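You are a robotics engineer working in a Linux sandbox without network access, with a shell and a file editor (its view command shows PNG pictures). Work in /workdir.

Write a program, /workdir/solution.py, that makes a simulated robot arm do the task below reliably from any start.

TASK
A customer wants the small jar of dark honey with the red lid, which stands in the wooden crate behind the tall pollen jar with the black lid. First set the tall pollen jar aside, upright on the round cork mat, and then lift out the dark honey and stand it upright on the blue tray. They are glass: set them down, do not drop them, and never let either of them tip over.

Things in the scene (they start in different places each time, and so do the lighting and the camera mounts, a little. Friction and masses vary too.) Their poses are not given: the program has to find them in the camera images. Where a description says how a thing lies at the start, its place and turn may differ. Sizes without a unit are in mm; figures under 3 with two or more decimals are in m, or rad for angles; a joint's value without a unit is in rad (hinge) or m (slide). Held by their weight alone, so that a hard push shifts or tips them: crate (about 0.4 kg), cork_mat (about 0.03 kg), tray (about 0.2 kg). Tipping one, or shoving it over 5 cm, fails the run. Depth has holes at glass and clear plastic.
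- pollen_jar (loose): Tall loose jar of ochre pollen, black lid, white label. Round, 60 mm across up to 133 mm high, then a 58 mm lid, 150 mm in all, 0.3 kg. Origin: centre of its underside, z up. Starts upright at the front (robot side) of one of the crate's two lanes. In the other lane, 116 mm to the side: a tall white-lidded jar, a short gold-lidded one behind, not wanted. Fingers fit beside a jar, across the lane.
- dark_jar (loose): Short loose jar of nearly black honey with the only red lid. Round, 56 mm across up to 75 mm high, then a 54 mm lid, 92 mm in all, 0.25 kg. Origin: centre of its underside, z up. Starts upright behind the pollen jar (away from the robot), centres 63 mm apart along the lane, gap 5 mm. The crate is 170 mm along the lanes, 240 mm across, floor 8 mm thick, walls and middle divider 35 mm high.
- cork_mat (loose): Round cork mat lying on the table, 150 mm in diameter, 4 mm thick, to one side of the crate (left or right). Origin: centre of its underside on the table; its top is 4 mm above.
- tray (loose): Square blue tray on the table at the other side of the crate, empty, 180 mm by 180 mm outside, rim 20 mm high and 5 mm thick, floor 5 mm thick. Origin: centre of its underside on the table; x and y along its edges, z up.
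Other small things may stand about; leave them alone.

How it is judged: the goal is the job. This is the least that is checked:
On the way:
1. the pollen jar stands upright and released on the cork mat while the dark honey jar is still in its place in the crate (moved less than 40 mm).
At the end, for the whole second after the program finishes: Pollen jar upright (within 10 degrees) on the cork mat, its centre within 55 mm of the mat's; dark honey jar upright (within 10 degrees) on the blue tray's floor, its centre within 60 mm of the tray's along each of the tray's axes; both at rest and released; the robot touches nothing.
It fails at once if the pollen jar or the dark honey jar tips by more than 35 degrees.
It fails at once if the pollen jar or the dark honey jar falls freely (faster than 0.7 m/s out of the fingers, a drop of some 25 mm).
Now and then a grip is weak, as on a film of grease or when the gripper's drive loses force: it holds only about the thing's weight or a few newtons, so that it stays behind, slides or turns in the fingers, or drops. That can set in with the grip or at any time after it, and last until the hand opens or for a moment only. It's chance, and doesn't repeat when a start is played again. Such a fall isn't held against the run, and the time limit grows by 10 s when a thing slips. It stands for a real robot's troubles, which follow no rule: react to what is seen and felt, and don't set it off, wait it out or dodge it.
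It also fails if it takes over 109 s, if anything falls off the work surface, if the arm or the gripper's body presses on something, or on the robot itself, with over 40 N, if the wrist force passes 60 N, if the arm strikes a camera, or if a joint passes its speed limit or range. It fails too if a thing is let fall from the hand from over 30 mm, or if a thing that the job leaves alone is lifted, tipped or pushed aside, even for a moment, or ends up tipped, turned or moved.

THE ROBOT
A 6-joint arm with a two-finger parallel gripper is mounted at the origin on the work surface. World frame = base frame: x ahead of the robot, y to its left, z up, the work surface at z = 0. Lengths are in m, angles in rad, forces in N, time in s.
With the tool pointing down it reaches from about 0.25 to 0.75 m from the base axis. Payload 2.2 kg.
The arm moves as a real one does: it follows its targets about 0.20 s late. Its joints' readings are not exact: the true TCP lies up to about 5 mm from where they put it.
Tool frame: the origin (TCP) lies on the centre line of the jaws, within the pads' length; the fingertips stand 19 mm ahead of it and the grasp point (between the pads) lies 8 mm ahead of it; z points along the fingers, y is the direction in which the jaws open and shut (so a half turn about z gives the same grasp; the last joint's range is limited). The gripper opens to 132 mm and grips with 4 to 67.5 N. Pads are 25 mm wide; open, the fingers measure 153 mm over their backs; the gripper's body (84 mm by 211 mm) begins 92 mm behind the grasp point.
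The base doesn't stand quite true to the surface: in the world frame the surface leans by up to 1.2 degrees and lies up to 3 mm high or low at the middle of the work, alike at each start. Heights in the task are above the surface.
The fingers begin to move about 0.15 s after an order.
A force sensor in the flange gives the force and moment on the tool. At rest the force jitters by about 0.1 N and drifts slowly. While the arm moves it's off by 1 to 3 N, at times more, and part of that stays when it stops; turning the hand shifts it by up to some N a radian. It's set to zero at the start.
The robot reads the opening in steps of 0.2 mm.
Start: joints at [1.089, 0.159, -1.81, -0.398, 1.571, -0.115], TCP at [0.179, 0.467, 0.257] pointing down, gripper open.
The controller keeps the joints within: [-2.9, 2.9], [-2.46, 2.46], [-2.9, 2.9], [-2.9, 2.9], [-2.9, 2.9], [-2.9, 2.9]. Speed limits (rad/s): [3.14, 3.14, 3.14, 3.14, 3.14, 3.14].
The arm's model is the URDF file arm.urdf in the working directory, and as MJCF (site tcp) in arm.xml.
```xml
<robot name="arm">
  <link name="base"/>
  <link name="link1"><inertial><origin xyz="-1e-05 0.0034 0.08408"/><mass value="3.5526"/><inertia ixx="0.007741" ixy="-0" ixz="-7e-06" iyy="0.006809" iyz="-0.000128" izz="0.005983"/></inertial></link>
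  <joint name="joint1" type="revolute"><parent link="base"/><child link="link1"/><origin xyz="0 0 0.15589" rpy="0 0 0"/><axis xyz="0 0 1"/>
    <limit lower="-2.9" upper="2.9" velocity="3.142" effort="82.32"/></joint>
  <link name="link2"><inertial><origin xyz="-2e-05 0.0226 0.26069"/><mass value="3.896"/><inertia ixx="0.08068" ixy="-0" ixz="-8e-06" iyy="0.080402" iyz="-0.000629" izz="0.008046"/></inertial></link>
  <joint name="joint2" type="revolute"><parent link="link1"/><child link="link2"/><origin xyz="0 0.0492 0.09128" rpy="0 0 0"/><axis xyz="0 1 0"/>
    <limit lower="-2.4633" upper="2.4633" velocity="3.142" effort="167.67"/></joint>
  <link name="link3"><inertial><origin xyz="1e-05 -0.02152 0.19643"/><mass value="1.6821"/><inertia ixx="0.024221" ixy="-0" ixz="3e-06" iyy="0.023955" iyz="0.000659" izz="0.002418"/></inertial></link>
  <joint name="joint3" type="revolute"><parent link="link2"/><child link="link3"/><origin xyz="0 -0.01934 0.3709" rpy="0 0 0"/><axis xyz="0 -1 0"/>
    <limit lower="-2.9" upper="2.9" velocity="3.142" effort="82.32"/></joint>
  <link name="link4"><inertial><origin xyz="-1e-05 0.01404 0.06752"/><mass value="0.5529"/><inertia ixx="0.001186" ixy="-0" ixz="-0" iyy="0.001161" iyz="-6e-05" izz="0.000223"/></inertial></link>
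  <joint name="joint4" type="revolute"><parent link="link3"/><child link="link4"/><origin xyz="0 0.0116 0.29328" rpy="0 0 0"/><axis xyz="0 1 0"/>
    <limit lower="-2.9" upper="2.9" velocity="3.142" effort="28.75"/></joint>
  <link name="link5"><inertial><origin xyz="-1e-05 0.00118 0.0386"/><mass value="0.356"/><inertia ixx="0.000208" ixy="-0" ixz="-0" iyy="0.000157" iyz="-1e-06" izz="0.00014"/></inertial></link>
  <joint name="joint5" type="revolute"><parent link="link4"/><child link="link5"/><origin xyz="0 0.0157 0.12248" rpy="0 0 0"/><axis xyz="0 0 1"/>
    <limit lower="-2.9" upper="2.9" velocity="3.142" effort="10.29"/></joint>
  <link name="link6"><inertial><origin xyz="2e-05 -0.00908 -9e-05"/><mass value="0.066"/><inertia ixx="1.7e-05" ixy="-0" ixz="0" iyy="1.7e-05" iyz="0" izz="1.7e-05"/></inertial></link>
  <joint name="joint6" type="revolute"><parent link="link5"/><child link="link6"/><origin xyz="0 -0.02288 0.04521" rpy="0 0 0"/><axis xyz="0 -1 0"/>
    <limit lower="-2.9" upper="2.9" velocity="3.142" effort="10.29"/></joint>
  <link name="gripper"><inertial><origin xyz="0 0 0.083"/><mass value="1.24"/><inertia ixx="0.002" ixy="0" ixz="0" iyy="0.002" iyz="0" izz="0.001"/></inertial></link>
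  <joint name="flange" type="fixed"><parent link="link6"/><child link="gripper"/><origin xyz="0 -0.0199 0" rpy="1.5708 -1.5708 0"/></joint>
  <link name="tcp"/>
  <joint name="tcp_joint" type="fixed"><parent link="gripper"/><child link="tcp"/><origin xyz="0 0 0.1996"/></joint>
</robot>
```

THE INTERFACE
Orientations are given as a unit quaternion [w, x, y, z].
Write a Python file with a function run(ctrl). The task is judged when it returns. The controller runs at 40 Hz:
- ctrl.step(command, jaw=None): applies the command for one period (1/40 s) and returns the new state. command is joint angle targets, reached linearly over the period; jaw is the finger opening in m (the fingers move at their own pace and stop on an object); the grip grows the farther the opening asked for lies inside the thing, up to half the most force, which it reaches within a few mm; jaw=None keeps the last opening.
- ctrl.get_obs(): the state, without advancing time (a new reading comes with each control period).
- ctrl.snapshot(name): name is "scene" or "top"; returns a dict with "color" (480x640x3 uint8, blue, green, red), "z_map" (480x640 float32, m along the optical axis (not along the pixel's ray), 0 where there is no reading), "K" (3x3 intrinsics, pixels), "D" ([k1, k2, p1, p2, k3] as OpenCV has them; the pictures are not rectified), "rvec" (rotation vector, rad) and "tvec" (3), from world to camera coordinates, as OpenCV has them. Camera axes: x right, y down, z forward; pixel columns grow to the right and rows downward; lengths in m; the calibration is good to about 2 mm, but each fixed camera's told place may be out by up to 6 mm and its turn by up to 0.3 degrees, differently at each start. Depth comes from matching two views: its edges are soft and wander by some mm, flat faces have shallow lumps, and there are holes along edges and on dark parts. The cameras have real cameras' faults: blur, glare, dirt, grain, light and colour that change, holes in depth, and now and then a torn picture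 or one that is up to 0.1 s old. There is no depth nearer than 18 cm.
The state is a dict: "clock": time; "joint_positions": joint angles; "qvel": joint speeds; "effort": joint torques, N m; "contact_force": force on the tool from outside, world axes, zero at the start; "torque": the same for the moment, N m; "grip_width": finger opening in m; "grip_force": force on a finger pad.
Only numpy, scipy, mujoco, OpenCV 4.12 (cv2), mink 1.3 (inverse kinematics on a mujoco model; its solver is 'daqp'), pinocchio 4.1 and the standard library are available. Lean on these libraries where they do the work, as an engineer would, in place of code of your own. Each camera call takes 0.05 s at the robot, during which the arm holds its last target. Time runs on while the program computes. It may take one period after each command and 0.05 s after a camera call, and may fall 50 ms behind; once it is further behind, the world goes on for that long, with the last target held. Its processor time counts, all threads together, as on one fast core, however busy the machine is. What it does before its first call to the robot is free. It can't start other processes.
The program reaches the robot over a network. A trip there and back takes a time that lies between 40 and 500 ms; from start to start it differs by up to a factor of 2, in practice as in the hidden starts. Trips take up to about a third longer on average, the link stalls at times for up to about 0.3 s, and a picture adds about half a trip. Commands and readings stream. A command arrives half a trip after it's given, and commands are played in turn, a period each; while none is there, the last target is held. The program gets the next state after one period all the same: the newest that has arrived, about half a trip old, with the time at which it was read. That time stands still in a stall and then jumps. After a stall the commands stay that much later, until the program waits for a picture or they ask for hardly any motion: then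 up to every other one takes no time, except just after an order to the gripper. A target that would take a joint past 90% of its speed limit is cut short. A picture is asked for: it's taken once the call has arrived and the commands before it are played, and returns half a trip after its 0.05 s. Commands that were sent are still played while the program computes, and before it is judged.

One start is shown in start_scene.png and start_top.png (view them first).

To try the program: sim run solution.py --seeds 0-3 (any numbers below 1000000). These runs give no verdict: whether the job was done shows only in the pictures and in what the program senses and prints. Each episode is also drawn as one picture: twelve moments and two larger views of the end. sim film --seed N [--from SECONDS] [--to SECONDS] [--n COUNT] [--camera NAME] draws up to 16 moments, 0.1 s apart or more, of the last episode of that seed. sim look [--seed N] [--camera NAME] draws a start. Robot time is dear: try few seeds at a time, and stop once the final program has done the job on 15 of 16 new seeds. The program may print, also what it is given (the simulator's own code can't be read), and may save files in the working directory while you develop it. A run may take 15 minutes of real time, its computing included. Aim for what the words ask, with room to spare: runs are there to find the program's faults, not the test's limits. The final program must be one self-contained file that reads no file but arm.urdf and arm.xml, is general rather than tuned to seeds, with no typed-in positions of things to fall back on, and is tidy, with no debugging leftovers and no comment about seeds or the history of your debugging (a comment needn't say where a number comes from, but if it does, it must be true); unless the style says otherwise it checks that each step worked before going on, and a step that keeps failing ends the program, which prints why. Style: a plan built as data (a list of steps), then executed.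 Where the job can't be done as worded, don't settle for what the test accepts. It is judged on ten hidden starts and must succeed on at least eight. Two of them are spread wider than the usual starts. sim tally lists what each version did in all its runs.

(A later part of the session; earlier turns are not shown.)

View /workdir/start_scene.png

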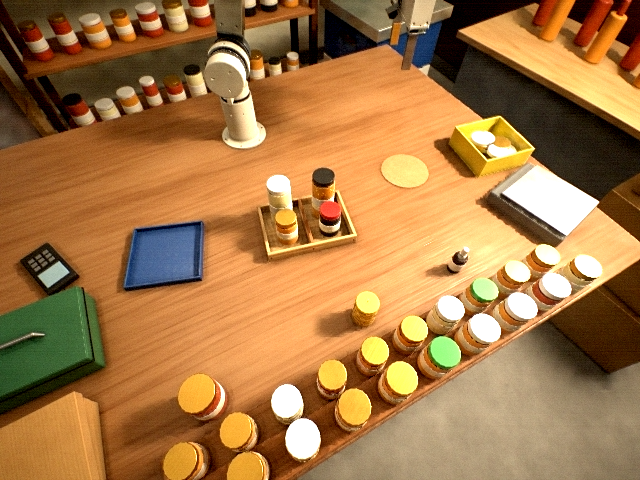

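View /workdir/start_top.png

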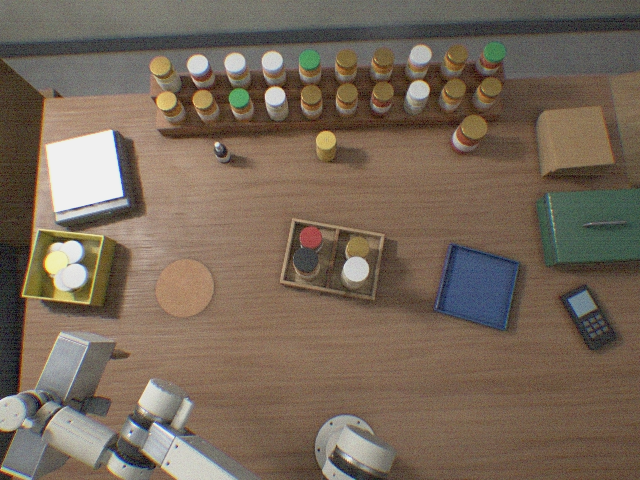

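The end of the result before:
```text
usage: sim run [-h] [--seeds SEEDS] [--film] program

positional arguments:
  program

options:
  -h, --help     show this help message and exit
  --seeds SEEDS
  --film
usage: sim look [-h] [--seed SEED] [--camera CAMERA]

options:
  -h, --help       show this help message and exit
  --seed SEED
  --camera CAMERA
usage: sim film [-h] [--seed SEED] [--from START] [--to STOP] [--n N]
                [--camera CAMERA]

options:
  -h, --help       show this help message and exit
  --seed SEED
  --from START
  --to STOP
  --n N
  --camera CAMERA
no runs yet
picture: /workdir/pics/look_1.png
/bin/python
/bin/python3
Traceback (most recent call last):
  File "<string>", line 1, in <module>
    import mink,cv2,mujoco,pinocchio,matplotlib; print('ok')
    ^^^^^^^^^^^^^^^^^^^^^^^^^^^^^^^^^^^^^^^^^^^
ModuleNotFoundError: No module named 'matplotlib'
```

```bash
cd /workdir; mkdir -p dev/data; cat > dev/cap.py <<'E'
import numpy as np, pickle, time, os
def run(ctrl):
    o=ctrl.get_obs(); print(o)
    d={'obs':o}
    for n in ('top','scene'):
        d[n]=[]
        for i in range(3):
            d[n].append(ctrl.snapshot(n)); print(n,ctrl.get_obs()['clock'])
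    k=len(os.listdir('/workdir/dev/data'))
    pickle.dump(d,open('/workdir/dev/data/c%d_%d.pkl'%(k,int(time.time()*1000)%100000),'wb'))
    for n in ('top','scene'): print({k:v for k,v in d[n][0].items() if k not in('color','z_map')})
E
sim run dev/cap.py --seeds 0-3; ls dev/data pics
```

View /workdir/pics/look_1.png

```text
seed 0: ran (3.28 s)
  peaks (forces smoothed over 0.04 s; joint_speed as a share of its limit): {'wrist_N': 0.03, 'joint_speed': 0.0}
  printed:
    {'clock': 0.0, 'joint_positions': array([ 1.08939257,  0.15944433, -1.8106151 , -0.39712986,  1.57080474,
           -0.11464643]), 'qvel': array([ 0.00112172, -0.00078979, -0.00221149, -0.00062275, -0.00210251,
           -0.00016565]), 'effort': array([-1.32632879e-01, -1.54982927e+01,  1.18276964e+01, -3.00800068e+00,
           -1.05872116e-02,  4.03826502e-03]), 'contact_force': array([0., 0., 0.]), 'torque': array([-5.58619361e-05, -7.85995288e-04,  4.75456724e-04]), 'grip_force': 0.0, 'grip_width': 0.132468}
    top 0.2417
    top 0.575
    top 0.9
    scene 1.25
    scene 1.5833
    scene 1.9
    {'K': array([[463.70666667,   0.        , 321.42      ],
           [  0.        , 463.87333333, 239.59333333],
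           [  0.        ,   0.        ,   1.        ]]), 'D': array([ 8.700e-03, -5.664e-02, -3.500e-04,  8.000e-05,  3.764e-02]), 'rvec': array([ 2.09045106, -2.14471203,  0.21487013]), 'tvec': array([0.02666688, 0.49435238, 1.08252847])}
    {'K': array([[337.83,   0.  , 316.53],
           [  0.  , 336.92, 232.51],
           [  0.  ,   0.  ,   1.  ]]), 'D': array([ 0.057, -0.05 ,  0.   ,  0.   ,  0.   ]), 'rvec': array([ 2.23024425,  1.28810602, -0.41671819]), 'tvec': array([-0.2661367 , -0.30972256,  1.1699855 ])}
seed 1: ran (3.67 s)
  peaks (forces smoothed over 0.04 s; joint_speed as a share of its limit): {'wrist_N': 0.03, 'joint_speed': 0.0}
  printed:
    {'clock': 0.0, 'joint_positions': array([ 1.08941414,  0.15946409, -1.81064518, -0.39715133,  1.57081083,
           -0.11458939]), 'qvel': array([-0.0006073 ,  0.00042905, -0.00184272,  0.0003138 ,  0.00270882,
            0.00201597]), 'effort': array([-1.30409575e-01, -1.55117370e+01,  1.18327708e+01, -3.00647809e+00,
            7.42253003e-04,  9.48475284e-03]), 'contact_force': array([0., 0., 0.]), 'torque': array([0.00911013, 0.00607307, 0.0034328 ]), 'grip_force': 0.0, 'grip_width': 0.132468}
    top 0.2667
    top 0.6833
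    top 1.075
    scene 1.45
    scene 1.8333
    scene 2.2583
    {'K': array([[463.70666667,   0.        , 321.42      ],
           [  0.        , 463.87333333, 239.59333333],
           [  0.        ,   0.        ,   1.        ]]), 'D': array([ 8.700e-03, -5.664e-02, -3.500e-04,  8.000e-05,  3.764e-02]), 'rvec': array([ 2.06720182, -2.1537229 ,  0.21672645]), 'tvec': array([0.04902982, 0.4893223 , 1.10279987])}
    {'K': array([[337.83,   0.  , 316.53],
           [  0.  , 336.92, 232.51],
           [  0.  ,   0.  ,   1.  ]]), 'D': array([ 0.057, -0.05 ,  0.   ,  0.   ,  0.   ]), 'rvec': array([ 2.22052269,  1.22092102, -0.416083  ]), 'tvec': array([-0.2921824, -0.2905003,  1.1502991])}
seed 2: ran (3.73 s)
  peaks (forces smoothed over 0.04 s; joint_speed as a share of its limit): {'wrist_N': 0.03, 'joint_speed': 0.0}
  printed:
    {'clock': 0.0, 'joint_positions': array([ 1.08944317,  0.15946483, -1.81063131, -0.39713187,  1.57078737,
           -0.11457209]), 'qvel': array([-0.0009191 , -0.00113201,  0.00188236,  0.00131997,  0.0014973 ,
           -0.00200414]), 'effort': array([-1.32596048e-01, -1.55207744e+01,  1.18272958e+01, -3.00820506e+00,
           -9.65691060e-03, -7.44803142e-03]), 'contact_force': array([0., 0., 0.]), 'torque': array([-0.00013985,  0.0013235 ,  0.00099805]), 'grip_force': 0.0, 'grip_width': 0.132468}
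    top 0.2833
    top 0.7
    top 1.1
    scene 1.5083
    scene 1.9167
    scene 2.3083
    {'K': array([[463.70666667,   0.        , 321.42      ],
           [  0.        , 463.87333333, 239.59333333],
           [  0.        ,   0.        ,   1.        ]]), 'D': array([ 8.700e-03, -5.664e-02, -3.500e-04,  8.000e-05,  3.764e-02]), 'rvec': array([ 2.00704676, -2.22960699,  0.23443391]), 'tvec': array([0.0686511 , 0.4937788 , 1.10859091])}
    {'K': array([[337.83,   0.  , 316.53],
           [  0.  , 336.92, 232.51],
           [  0.  ,   0.  ,   1.  ]]), 'D': array([ 0.057, -0.05 ,  0.   ,  0.   ,  0.   ]), 'rvec': array([ 2.22741586,  1.30336978, -0.44071864]), 'tvec': array([-0.25444563, -0.32915154,  1.17225374])}
seed 3: ran (3.9 s)
  peaks (forces smoothed over 0.04 s; joint_speed as a share of its limit): {'wrist_N': 0.03, 'joint_speed': 0.0}
  printed:
    {'clock': 0.0, 'joint_positions': array([ 1.08942225,  0.15946095, -1.81065285, -0.39713432,  1.57083986,
           -0.11460075]), 'qvel': array([-0.00133086,  0.00123755,  0.00056601,  0.00181769, -0.00051165,
           -0.00141698]), 'effort': array([-1.41177098e-01, -1.55359582e+01,  1.18249860e+01, -2.99670270e+00,
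           -4.81883801e-03, -1.53304153e-03]), 'contact_force': array([0., 0., 0.]), 'torque': array([-0.0071719 ,  0.00112332,  0.00546732]), 'grip_force': 0.0, 'grip_width': 0.132468}
    top 0.2917
    top 0.7167
    top 1.1333
    scene 1.6083
    scene 2.05
    scene 2.475
    {'K': array([[463.70666667,   0.        , 321.42      ],
           [  0.        , 463.87333333, 239.59333333],
           [  0.        ,   0.        ,   1.        ]]), 'D': array([ 8.700e-03, -5.664e-02, -3.500e-04,  8.000e-05,  3.764e-02]), 'rvec': array([ 2.15250148, -2.10427861,  0.17758745]), 'tvec': array([0.02922571, 0.47799497, 1.12066748])}
    {'K': array([[337.83,   0.  , 316.53],
           [  0.  , 336.92, 232.51],
           [  0.  ,   0.  ,   1.  ]]), 'D': array([ 0.057, -0.05 ,  0.   ,  0.   ,  0.   ]), 'rvec': array([ 2.22787137,  1.28542013, -0.42897367]), 'tvec': array([-0.26044978, -0.32623774,  1.17504373])}
4 run
dev/data:
c0_99111.pkl
c1_99157.pkl
c2_99754.pkl
c3_99797.pkl

pics:
look_1.png
```

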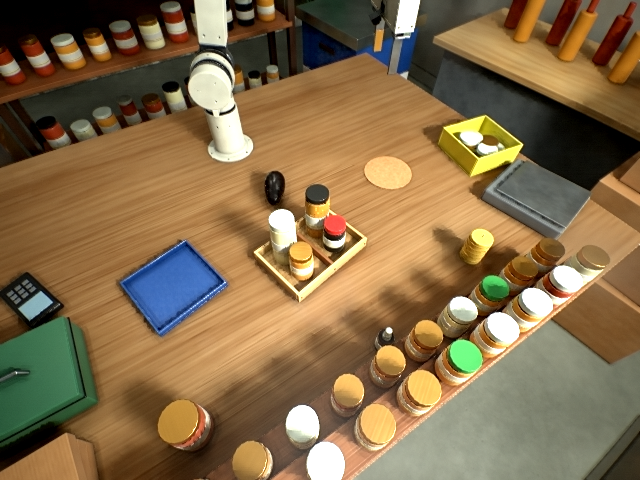

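```bash
cd /workdir; cat > dev/viz.py <<'E'
import numpy as np, pickle, glob, cv2
rows=[]
for f in sorted(glob.glob('dev/data/c*'))[:4]:
    d=pickle.load(open(f,'rb'))
    row=[]
    for n in('top','scene'):
        s=d[n][0]; R=cv2.Rodrigues(s['rvec'])[0]
        print(n,-R.T@s['tvec'])
        u,v=np.meshgrid(np.arange(640),np.arange(480))
        r=cv2.undistortPoints(np.stack([u,v],-1).reshape(-1,1,2).astype(float),s['K'],s['D']).reshape(480,640,2)
        z=s['z_map'];P=(np.dstack([r*z[...,None],z])-s['tvec'])@R
        h=cv2.applyColorMap(np.clip((P[...,2]+.02)/.2*255,0,255).astype(np.uint8),cv2.COLORMAP_TURBO);h[z==0]=0
        c=cv2.projectPoints(np.array([[.48,0,.06]]),s['rvec'],s['tvec'],s['K'],s['D'])[0].ravel().astype(int)
        for im in (s['color'],h):
            row.append(cv2.resize(im[c[1]-75:c[1]+75,c[0]-75:c[0]+75],None,fx=3,fy=3,interpolation=cv2.INTER_NEAREST))
        if f.endswith('157.pkl'): cv2.imwrite('dev/full_%s.png'%n,np.hstack([s['color'],h]))
    rows.append(np.hstack(row))
cv2.imwrite('dev/v.png',np.vstack(rows))
cv2.imwrite('dev/full.png',np.vstack([cv2.imread('dev/full_%s.png'%n) for n in('top','scene')]))
E
python dev/viz.py
```

View /workdir/dev/v.png

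View /workdir/dev/full.png

```text
top [0.2648125  0.04759928 1.1853746 ]
scene [ 0.9607989  -0.2255869   0.75712494]
top [0.25333529 0.03063218 1.1802079 ]
scene [ 0.94406462 -0.25321169  0.73319496]
top [0.27785015 0.03080298 1.18620378]
scene [ 0.96003456 -0.24102472  0.75844161]
top [0.27064849 0.02001208 1.15901346]
scene [ 0.94162132 -0.23171158  0.77154513]
```

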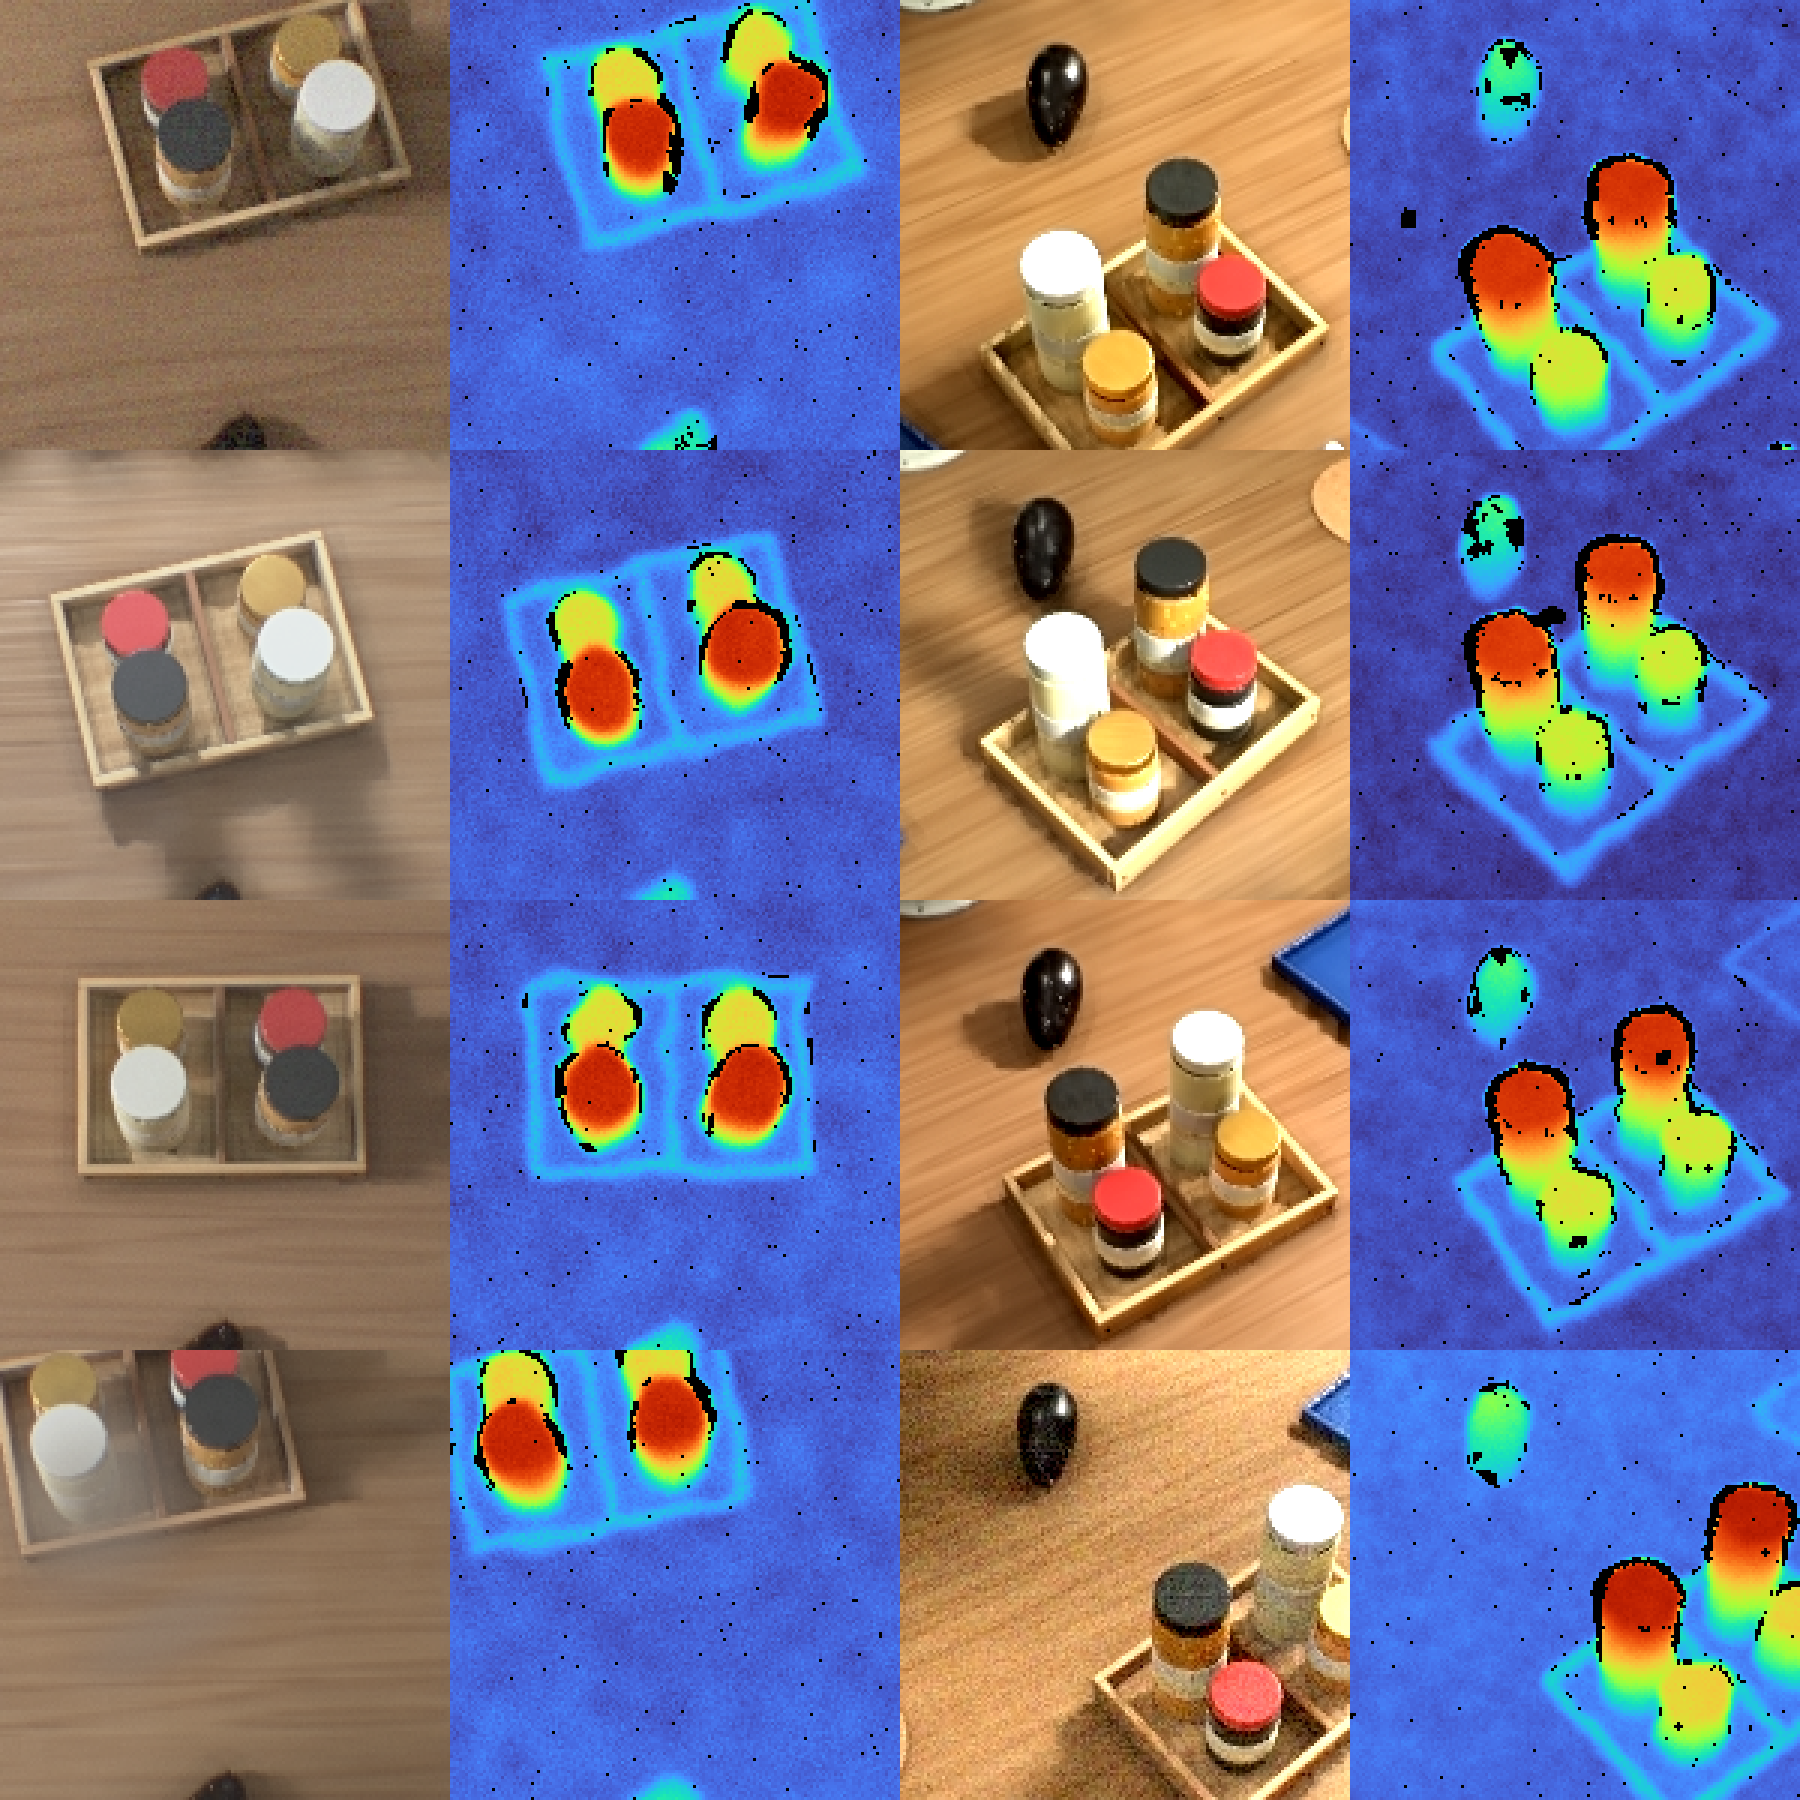

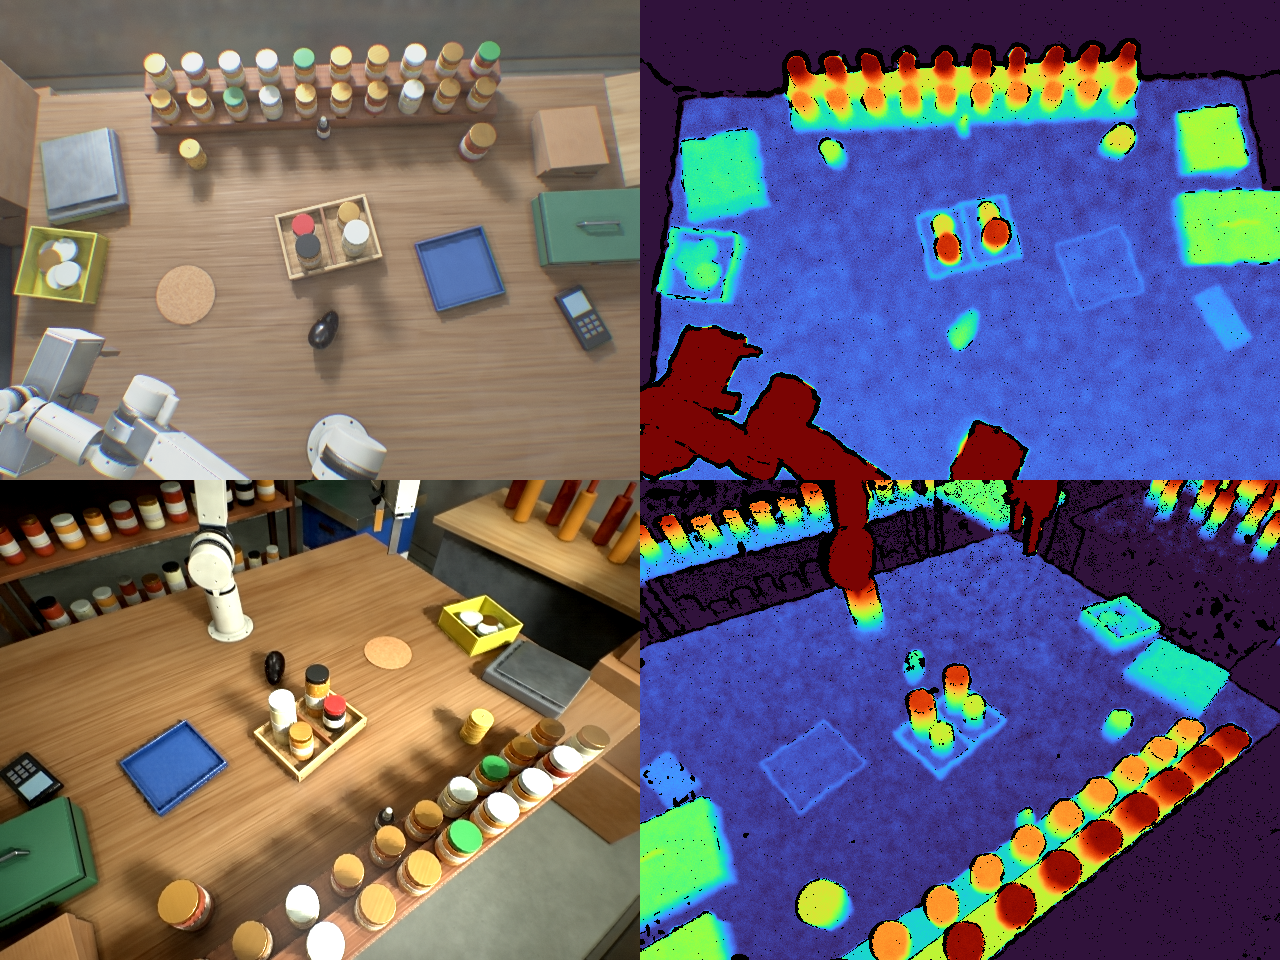

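```bash
cd /workdir; cat > dev/p1.py <<'E'
import numpy as np, pickle, glob, cv2
rows=[]
for f in sorted(glob.glob('dev/data/c*')):
    d=pickle.load(open(f,'rb'));row=[]
    for n in('top','scene'):
      for s in d[n]:
        R=cv2.Rodrigues(s['rvec'])[0]
        u,v=np.meshgrid(np.arange(640),np.arange(480))
        r=cv2.undistortPoints(np.stack([u,v],-1).reshape(-1,1,2).astype(float),s['K'],s['D']).reshape(480,640,2)
        z=s['z_map'];P=((np.dstack([r*z[...,None],z])-s['tvec'])@R)[z>0]
        P=P[(P[:,0]>.15)&(P[:,0]<.75)&(abs(P[:,1])<.55)&(abs(P[:,2])<.03)]
        A=np.c_[P[:,0]-.5,P[:,1],np.ones(len(P))];m=np.ones(len(P),bool)
        for t in(.01,.006,.004,.004):
            c=np.linalg.lstsq(A[m],P[m,2],rcond=None)[0];e=P[:,2]-A@c;m=abs(e)<t
        print(f[-12:],n,np.round(np.degrees(c[:2]),2),round(c[2]*1e3,1),round(e[m].std()*1e3,2),s['color'].mean((0,1)).round())
      x,y=np.meshgrid(np.arange(.9,.1,-.002),np.arange(.65,-.65,-.002),indexing='ij')
      G=np.dstack([x,y,c[0]*(x-.5)+c[1]*y+c[2]])
      uv=cv2.projectPoints(G.reshape(-1,3),s['rvec'],s['tvec'],s['K'],s['D'])[0].reshape(*x.shape,2).astype(np.float32)
      row.append(cv2.remap(s['color'],uv,None,cv2.INTER_LINEAR))
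    rows.append(np.hstack(row))
cv2.imwrite('dev/v.png',np.vstack(rows))
E
python dev/p1.py
```

View /workdir/dev/v.png

```text
c0_99111.pkl top [-0.31 -0.14] 3.4 2.06 [ 87. 105. 123.]
c0_99111.pkl top [-0.28 -0.14] 3.5 2.06 [ 85. 103. 120.]
c0_99111.pkl top [-0.26 -0.13] 3.7 2.05 [ 87. 105. 123.]
c0_99111.pkl scene [-0.53  0.18] -3.6 1.87 [ 72. 111. 139.]
c0_99111.pkl scene [-0.48  0.18] -3.7 1.86 [ 71. 111. 139.]
c0_99111.pkl scene [-0.49  0.18] -3.7 1.86 [ 71. 111. 139.]
c1_99157.pkl top [-0.6   0.15] -0.5 2.06 [111. 128. 142.]
c1_99157.pkl top [-0.59  0.14] -0.5 2.05 [112. 129. 143.]
c1_99157.pkl top [-0.62  0.14] -0.6 2.06 [111. 128. 142.]
c1_99157.pkl scene [-0.5   0.05] -7.7 1.81 [ 76. 110. 134.]
c1_99157.pkl scene [-0.51  0.05] -7.6 1.8 [ 76. 110. 134.]
c1_99157.pkl scene [-0.48  0.05] -7.6 1.8 [ 75. 110. 134.]
c2_99754.pkl top [-0.55 -0.28] 2.0 2.04 [ 92. 109. 126.]
c2_99754.pkl top [-0.56 -0.28] 2.0 2.06 [ 91. 108. 125.]
c2_99754.pkl top [-0.52 -0.28] 2.0 2.06 [ 92. 109. 125.]
c2_99754.pkl scene [-0.47 -0.19] -3.2 1.86 [ 69. 103. 134.]
c2_99754.pkl scene [-0.48 -0.2 ] -3.2 1.83 [ 72. 106. 138.]
c2_99754.pkl scene [-0.46 -0.2 ] -3.3 1.84 [ 71. 105. 136.]
c3_99797.pkl top [-0.53 -0.  ] 3.5 2.03 [ 93. 111. 127.]
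c3_99797.pkl top [-0.56  0.  ] 3.5 2.03 [ 93. 111. 127.]
c3_99797.pkl top [-0.54  0.01] 3.4 2.03 [ 93. 111. 127.]
c3_99797.pkl scene [-0.78  0.11] 6.4 1.83 [ 82. 119. 148.]
c3_99797.pkl scene [-0.79  0.11] 6.4 1.82 [ 82. 119. 148.]
c3_99797.pkl scene [-0.79  0.11] 6.4 1.83 [ 80. 116. 144.]
```

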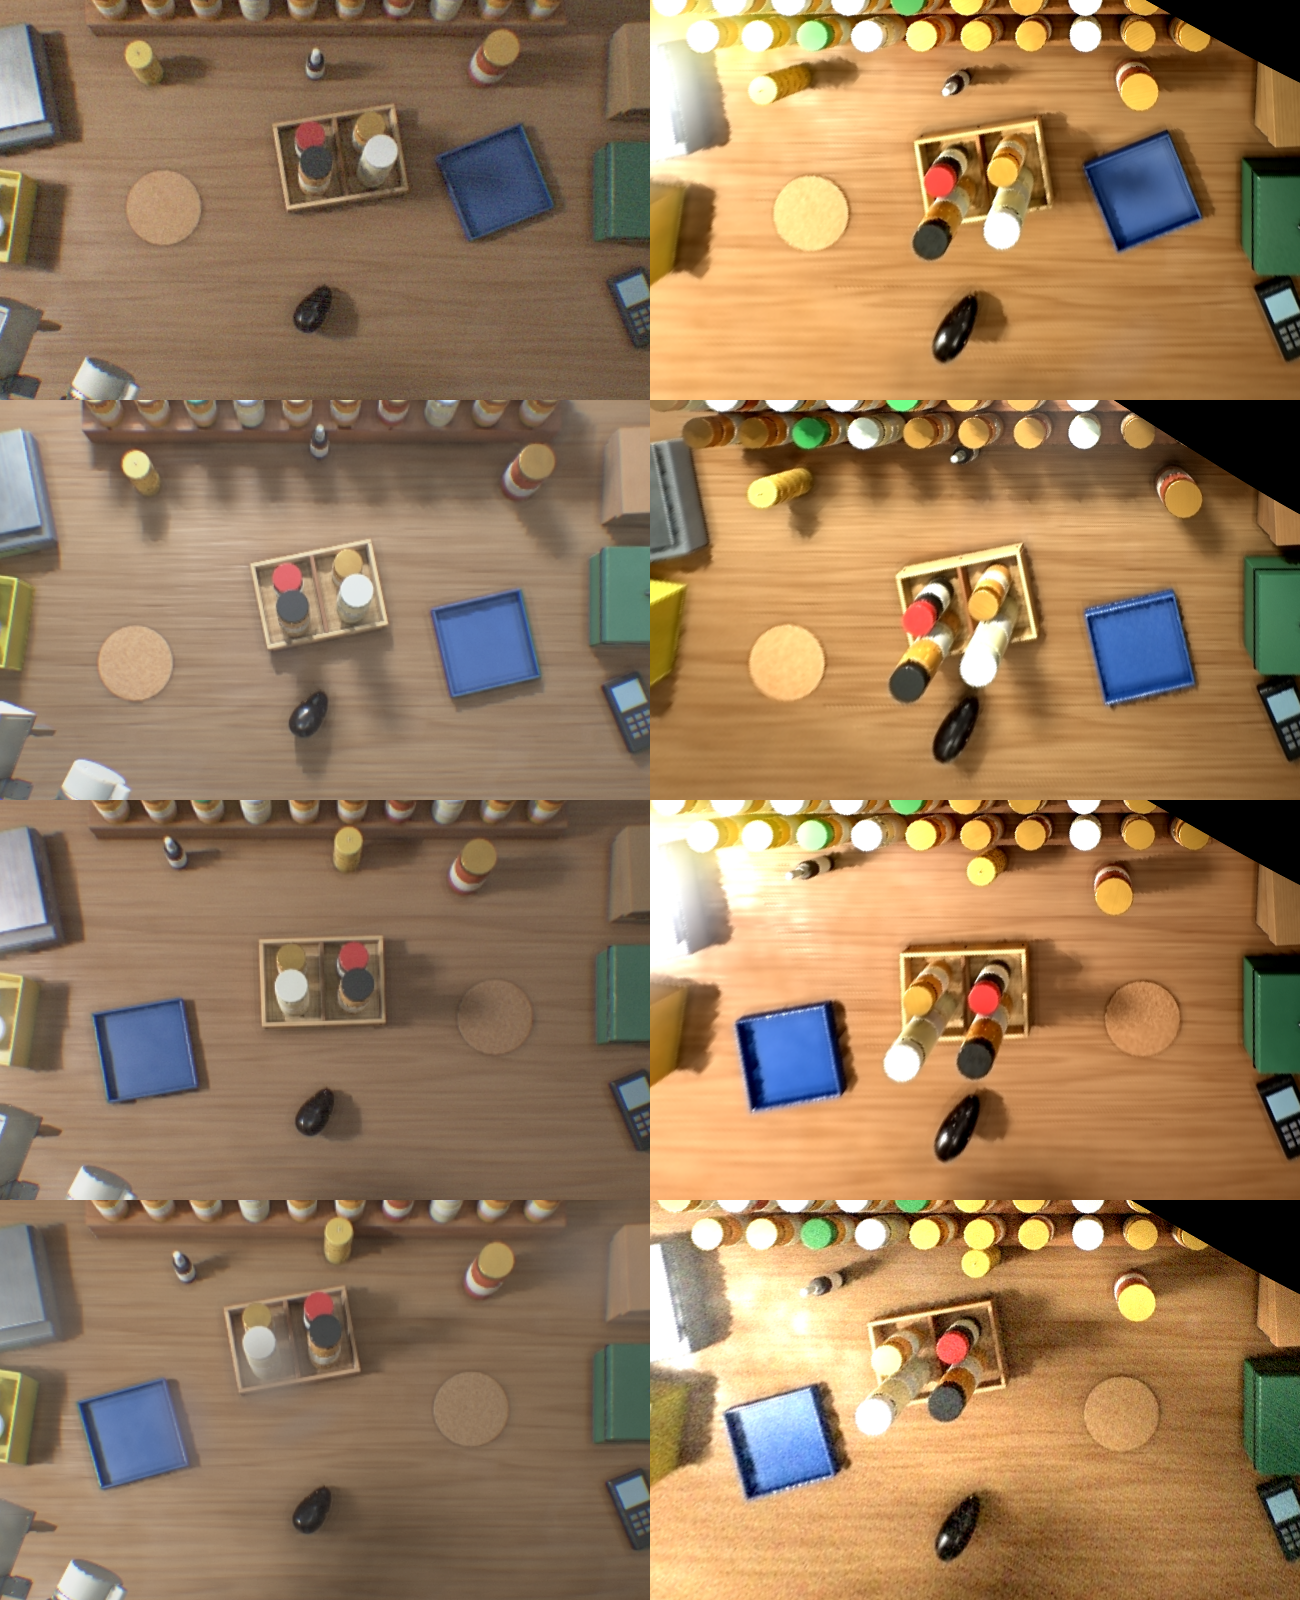

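```bash
cd /workdir; cat > dev/percep.py <<'E'
from dataclasses import dataclass
import cv2
import numpy as np
from scipy import ndimage
from scipy.spatial.transform import Rotation

class Failure(Exception):
    """A step did not work; the message says why."""

def is_black(hsv):
    return (hsv[..., 2] < 135) & (hsv[..., 1] * (hsv[..., 2] / 255) < 40)

def is_red(hsv):
    return ((hsv[..., 0] < 7) | (hsv[..., 0] > 165)) & (hsv[..., 1] > 80) & (hsv[..., 2] > 70)

def is_blue(hsv):
    return (hsv[..., 0] > 98) & (hsv[..., 0] < 128) & (hsv[..., 1] > 50)

@dataclass(frozen=True)
class Jar:
    name: str
    diameter: float
    lid_diameter: float
    height: float
    lid_colour: object
    grasp_height: float

POLLEN = Jar("pollen jar", 0.060, 0.058, 0.150, is_black, 0.085)
HONEY = Jar("dark honey jar", 0.056, 0.054, 0.092, is_red, 0.054)
LID_HEIGHT = 0.017
CRATE_FLOOR=.008
MAT_RADIUS, MAT_TOP = 0.075, 0.004
TRAY_SIDE, TRAY_FLOOR, TRAY_RIM = 0.180, 0.005, 0.020
#BEGIN
@dataclass(frozen=True)
class Grid:
    """A raster on a level plane: columns run along x, rows along y."""
    origin: tuple
    cell: float
    size: tuple

    @staticmethod
    def around(xy, half, cell):
        n = int(2 * half / cell) + 1
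        return Grid((xy[0] - half, xy[1] - half), cell, (n, n))

    def xy(self, row, col):
        return np.stack([col, row], axis=-1) * self.cell + self.origin

    def index(self, xy):
        cells = np.clip(np.rint((np.asarray(xy) - self.origin) / self.cell), 0, np.subtract(self.size, 1))
        return cells[..., 1].astype(int), cells[..., 0].astype(int)

    def points(self):
        return self.xy(*np.indices(self.size[::-1]))

    def peak(self, score):
        """Place and value of the highest score."""
        return self.xy(*np.unravel_index(np.argmax(score), score.shape)), score.max()

    def disc(self, radius):
        n = int(radius / self.cell)
        return (np.hypot(*np.mgrid[-n:n + 1, -n:n + 1]) * self.cell <= radius).astype(np.uint8)


FINE = Grid((0.15, -0.62), 0.0025, (270, 497))
COARSE = Grid((0.15, -0.62), 0.005, (135, 249))


def level_frame(normal, height):
    """Rotation and origin of the frame whose xy plane is normal . p = height."""
    return Rotation.align_vectors([normal], [[0, 0, 1]])[0].as_matrix(), normal * height


class Camera:
    """A fixed camera. After level(), it works in the frame of the table top."""

    def __init__(self, ctrl, name):
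        self.ctrl, self.name = ctrl, name
        shot = ctrl.snapshot(name)
        self.K = shot["K"]
        rows, cols = shot["z_map"].shape
        self.maps = cv2.initUndistortRectifyMap(self.K, shot["D"], None, self.K, (cols, rows), cv2.CV_32FC1)
        v, u = np.indices((rows, cols))
        self.rays = (np.dstack([u, v, np.ones_like(u)]) @ np.linalg.inv(self.K).T).astype(np.float32)
        self.R = cv2.Rodrigues(shot["rvec"])[0]
        self.position = -self.R.T @ shot["tvec"]
        self.normal, self.plane_height = self.fit_table(cv2.remap(shot["z_map"], *self.maps, cv2.INTER_NEAREST))

    def fit_table(self, depth):
        """The table top as this camera sees it: normal . p = height."""
        rays, depth = self.rays[::4, ::4], depth[::4, ::4]
        p = (rays * depth[..., None])[depth > 0] @ self.R + self.position
        p = p[(p[:, 0] > 0.1) & (np.hypot(p[:, 0], p[:, 1]) < REACH[1]) & (abs(p[:, 2]) < 0.04)]
        if len(p) < 500:
            raise Failure(f"the {self.name} camera does not see the table")
        terms = np.c_[p[:, :2], np.ones(len(p))]
        error = p[:, 2]
        for band in (0.04, 0.012, 0.006, 0.004, 0.004):
            near = abs(error) < band
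            fit = np.linalg.lstsq(terms[near], p[near, 2], rcond=None)[0]
            error = p[:, 2] - terms @ fit
        normal = np.array([-fit[0], -fit[1], 1.0])
        return normal / np.linalg.norm(normal), fit[2] / np.linalg.norm(normal)

    def level(self, rotation, origin):
        """Move to the table frame, turned and raised so that the table it sees is z = 0."""
        above = self.normal @ self.position - self.plane_height
        turn = Rotation.align_vectors([self.normal], [rotation[:, 2]])[0].as_matrix()
        self.R = self.R @ turn @ rotation
        self.position = np.r_[(rotation.T @ (self.position - origin))[:2], above]
        self.descent = (self.rays @ self.R[:, 2]).astype(np.float32)

    def capture(self, count):
        """Keep the median of some pictures as colours and heights; holes count as tall."""
        shots = [self.ctrl.snapshot(self.name) for _ in range(count)]
        colour, depth = (middle([shot[key] for shot in shots]) for key in ("color", "z_map"))
        self.colour = cv2.remap(colour, *self.maps, cv2.INTER_LINEAR)
        depth = cv2.remap(cv2.medianBlur(depth, 3), *self.maps, cv2.INTER_NEAREST)
        self.heights = np.float32(self.position[2]) + depth * self.descent
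        self.valid = (depth > 0).astype(np.uint8)

    def warp(self, image, grid, z, flags=cv2.INTER_LINEAR):
        """The image as it falls on the level plane at height z."""
        corner = np.r_[grid.origin, z] - self.position
        to_pixels = self.K @ self.R @ np.c_[[grid.cell, 0, 0], [0, grid.cell, 0], corner]
        return cv2.warpPerspective(image, to_pixels, grid.size, flags=flags | cv2.WARP_INVERSE_MAP,
                                   borderMode=cv2.BORDER_REPLICATE)

    def height_on(self, grid, z):
        return self.warp(self.heights, grid, z, cv2.INTER_NEAREST)

    def hsv_on(self, grid, z):
        return cv2.cvtColor(cv2.blur(self.warp(self.colour, grid, z), (3, 3)), cv2.COLOR_BGR2HSV)

    def outline_score(self, grid, z, radius, thickness=0.0):
        """How well the edges around each cell follow the outline of a disc with its top at z (1 at best)."""
        lab = cv2.cvtColor(self.warp(self.colour, grid, z), cv2.COLOR_BGR2Lab).astype(np.float32)
        lab = cv2.GaussianBlur(lab, (0, 0), 0.002 / grid.cell)
        gx, gy = (cv2.Sobel(lab, cv2.CV_32F, *order, scale=0.001 / grid.cell / 8) for order in ((1, 0), (0, 1)))
        xx, yy, xy = (np.einsum("ijk,ijk->ij", a, b) for a, b in ((gx, gx), (gy, gy), (gx, gy)))
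        energy = xx + yy
        energy += 2 * np.median(energy) + 1e-6
        # Seen from above at a slant, the near half of the outline is the disc's lower edge.
        sight = self.position - np.r_[grid.points().mean((0, 1)), z]
        skirt = sight[:2] / sight[2] * thickness
        angle = np.linspace(0, 2 * np.pi, 360, endpoint=False)
        normal = np.c_[np.cos(angle), np.sin(angle)]
        outline = radius * normal + np.outer(normal @ skirt > 0, skirt)
        n = int(abs(outline).max() / grid.cell) + 2
        cols, rows = (np.rint(outline / grid.cell).astype(int) + n).T
        score = 0
        for field, weight in ((xx - yy, np.cos(2 * angle)), (2 * xy, np.sin(2 * angle))):
            kernel = np.zeros((2 * n + 1, 2 * n + 1), np.float32)
            np.add.at(kernel, (rows, cols), weight / len(angle))
            score = score + cv2.filter2D(field / energy, -1, kernel, borderType=cv2.BORDER_CONSTANT)
        return score


def middle(images):
    """Pixel by pixel, the median of three images."""
    a, b, c = images
    return np.maximum(np.minimum(a, b), np.minimum(np.maximum(a, b), c))


class Vision:
    """Finds things with both cameras, in the frame of the table top."""

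    def __init__(self, ctrl):
        self.cameras = [Camera(ctrl, name) for name in ("top", "scene")]
        normal = np.mean([cam.normal for cam in self.cameras], axis=0)
        height = np.mean([cam.plane_height for cam in self.cameras])
        self.frame = level_frame(normal / np.linalg.norm(normal), height)
        for cam in self.cameras:
            cam.level(*self.frame)

    def look(self):
        for cam in self.cameras:
            cam.capture(3)

    def relief(self):
        """On COARSE, the height up to which neither camera sees free space."""
        relief = np.zeros(COARSE.size[::-1], np.float32)
        for z in np.arange(0.01, 0.225, 0.005):
            hidden = np.all([cam.height_on(COARSE, z) >= z for cam in self.cameras], axis=0)
            relief[hidden] = z
        return relief

    def find_jar(self, jar):
        """Centre of the underside of the upright jar, and each camera's idea of its place."""
        radius = jar.lid_diameter / 2
        z = jar.height + CRATE_FLOOR / 2
        disc = FINE.disc(radius).astype(np.float32)
        cover = []
        for cam in self.cameras:
            level = (abs(cam.height_on(FINE, z) - z) < 0.02) | (cam.warp(cam.valid, FINE, z) == 0)
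            lid = jar.lid_colour(cam.hsv_on(FINE, z)) & level
            cover.append(cv2.filter2D(lid.astype(np.float32), -1, disc / disc.sum()))
        xy, share = FINE.peak(np.mean(cover, axis=0) * in_reach(FINE.points(), 0.03))
        print('  cover',share, [c[FINE.index(xy)] for c in cover])
        if share < 0.4:
            raise Failure(f"the {jar.name} is not to be seen standing upright within reach")
        core = Grid.around(xy, radius / 2, 0.002)
        heights = np.array([cam.height_on(core, z) for cam in self.cameras])
        print('  h',np.median(heights,axis=(1,2)))
        z = np.median(heights[abs(heights - z) < 0.03])
        patch = Grid.around(xy, 0.07, 0.001)
        near = np.linalg.norm(patch.points() - xy, axis=-1) < 0.018
        fits = [patch.peak(cam.outline_score(patch, z, radius, LID_HEIGHT) * near) for cam in self.cameras]
        print('  fits',fits)
        return np.r_[np.mean([f[0] for f in fits],0), z - jar.height]

    def find_mat(self, relief):
        scores = [cam.outline_score(FINE, MAT_TOP, MAT_RADIUS) for cam in self.cameras]
        slack = FINE.disc(0.008)
        tallest = cv2.dilate(relief, COARSE.disc(MAT_RADIUS - 0.01))[COARSE.index(FINE.points())]
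        allowed = in_reach(FINE.points()) & (tallest < 0.02)
        S=np.mean([cv2.dilate(s, slack) for s in scores], axis=0) * allowed
        xy, score = FINE.peak(S)
        near = np.linalg.norm(FINE.points() - xy, axis=-1) < 0.02
        print('  mat',score,(S*(np.linalg.norm(FINE.points() - xy, axis=-1) > 0.05)).max(),[FINE.peak(s*near) for s in scores])
        return np.r_[np.mean([FINE.peak(s * near)[0] for s in scores], axis=0), MAT_TOP]

    def find_tray(self):
        centres = []
        z = TRAY_RIM / 2
        for cam in self.cameras:
            low = (cam.height_on(FINE, z) < 2 * TRAY_RIM) | (cam.warp(cam.valid, FINE, z) == 0)
            blue = (is_blue(cam.hsv_on(FINE, z)) & low).astype(np.uint8)
            blue = cv2.morphologyEx(blue, cv2.MORPH_CLOSE, FINE.disc(0.005))
            blue = cv2.morphologyEx(blue, cv2.MORPH_OPEN, FINE.disc(0.005))
            for contour in cv2.findContours(blue, cv2.RETR_EXTERNAL, cv2.CHAIN_APPROX_SIMPLE)[0]:
                (col, row), sides, _ = cv2.minAreaRect(contour)
                if np.all(abs(np.multiply(sides, FINE.cell) - TRAY_SIDE) < 0.025):
                    centres.append(FINE.xy(row, col)); print('  tray',centres[-1],np.multiply(sides, FINE.cell))
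        return np.r_[np.mean(centres, axis=0), TRAY_FLOOR]

REACH=(.26,.75)
def in_reach(xy, slack=0.0):
    radius = np.linalg.norm(xy, axis=-1)
    return (radius > REACH[0] - slack) & (radius < REACH[1] + slack)
E
cat > dev/t1.py <<'E'
import sys;sys.path.insert(0,'dev')
from percep import *
import pickle,glob,time
np.set_printoptions(precision=4,suppress=True,legacy='1.25')
class C:
    def __init__(s,d): s.d=d;s.i=0
    def snapshot(s,n): s.i+=1;return s.d[n][s.i%3]
ims=[]
for f in sorted(glob.glob('dev/data/c*')):
    d=pickle.load(open(f,'rb'));t=time.process_time()
    v=Vision(C(d));v.look();r=v.relief();print(f,time.process_time()-t)
    p=v.find_jar(POLLEN);h=v.find_jar(HONEY);print(p,h,np.linalg.norm(p-h));v.find_mat(r);v.find_tray();print(time.process_time()-t)
    ims.append(cv2.resize(cv2.applyColorMap((r/.22*255).astype(np.uint8),cv2.COLORMAP_TURBO),None,fx=3,fy=3,interpolation=0))
cv2.imwrite('dev/v.png',np.hstack(ims))
E
python dev/t1.py
```

View /workdir/dev/v.png

```text
dev/data/c0_99111.pkl 0.0786564580000001
  cover 0.91924 [0.983373, 0.85510695]
  h [0.1564 0.1582]
  fits [(array([0.5335, 0.022 ]), 0.5244609), (array([0.5265, 0.023 ]), 0.91437745)]
  cover 0.88082194 [0.7972603, 0.9643836]
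  h [0.0991 0.1004]
  fits [(array([0.594 , 0.0355]), 0.49075675), (array([0.583 , 0.0385]), 0.5794371)]
[0.53   0.0225 0.0072] [0.5885 0.037  0.0079] 0.0602749616331016
  mat 0.9052156 0.36934888 [(array([0.4825, 0.3275]), 0.901205), (array([0.4775, 0.325 ]), 0.9092263)]
  tray [ 0.5319 -0.3315] [0.1797 0.1834]
  tray [ 0.5252 -0.3349] [0.1871 0.1801]
0.31994945500000005
dev/data/c1_99157.pkl 0.05848250799999999
  cover 0.8836105 [0.8907364, 0.8764846]
  h [0.155  0.1589]
  fits [(array([0.4565, 0.0605]), 0.6863688), (array([0.4555, 0.0565]), 0.81037426)]
  cover 0.87260276 [0.77534246, 0.96986306]
  h [0.0998 0.1007]
  fits [(array([0.5235, 0.0745]), 0.6482391), (array([0.5315, 0.0585]), 0.52533764)]
[0.456  0.0585 0.0069] [0.5275 0.0665 0.0083] 0.07195920965200045
  mat 0.9359733 0.3862133 [(array([0.375 , 0.3775]), 0.9291371), (array([0.3775, 0.375 ]), 0.94280946)]
  tray [ 0.4139 -0.3186] [0.1806 0.1834]
  tray [ 0.413  -0.3272] [0.1941 0.1821]
0.20115091200000013
dev/data/c2_99754.pkl 0.05608248900000001
  cover 0.9429929 [0.9857483, 0.90023756]
  h [0.1575 0.158 ]
  fits [(array([ 0.4985, -0.0535]), 0.72478306), (array([ 0.4945, -0.0495]), 0.8936702)]
  cover 0.960274 [0.92876714, 0.9917809]
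  h [0.0998 0.101 ]
  fits [(array([ 0.5655, -0.0485]), 0.58497804), (array([ 0.5645, -0.0475]), 0.4924553)]
[ 0.4965 -0.0515  0.0078] [ 0.565  -0.048   0.0084] 0.06859184051260751
  mat 0.7265074 0.41706187 [(array([ 0.4675, -0.3375]), 0.69884586), (array([ 0.465, -0.335]), 0.7541689)]
  tray [0.3992 0.3579] [0.1813 0.1832]
  tray [0.3939 0.361 ] [0.1841 0.1894]
0.19776493100000003
dev/data/c3_99797.pkl 0.051566738
  cover 0.9382423 [0.9619953, 0.9144893]
  h [0.1573 0.1575]
  fits [(array([0.586, 0.005]), 0.58498305), (array([0.582, 0.   ]), 0.8516182)]
  cover 0.8821918 [0.7917808, 0.9726028]
  h [0.0996 0.1004]
  fits [(array([0.646 , 0.0145]), 0.51488173), (array([0.65  , 0.0095]), 0.5346465)]
[0.584  0.0025 0.0074] [0.648  0.012  0.0079] 0.06470344675417782
  mat 0.8805476 0.37045234 [(array([ 0.48  , -0.2875]), 0.8848859), (array([ 0.4775, -0.2925]), 0.87620926)]
  tray [0.4291 0.3821] [0.1807 0.182 ]
  tray [0.4237 0.3777] [0.1776 0.1892]
0.19526591199999999
```

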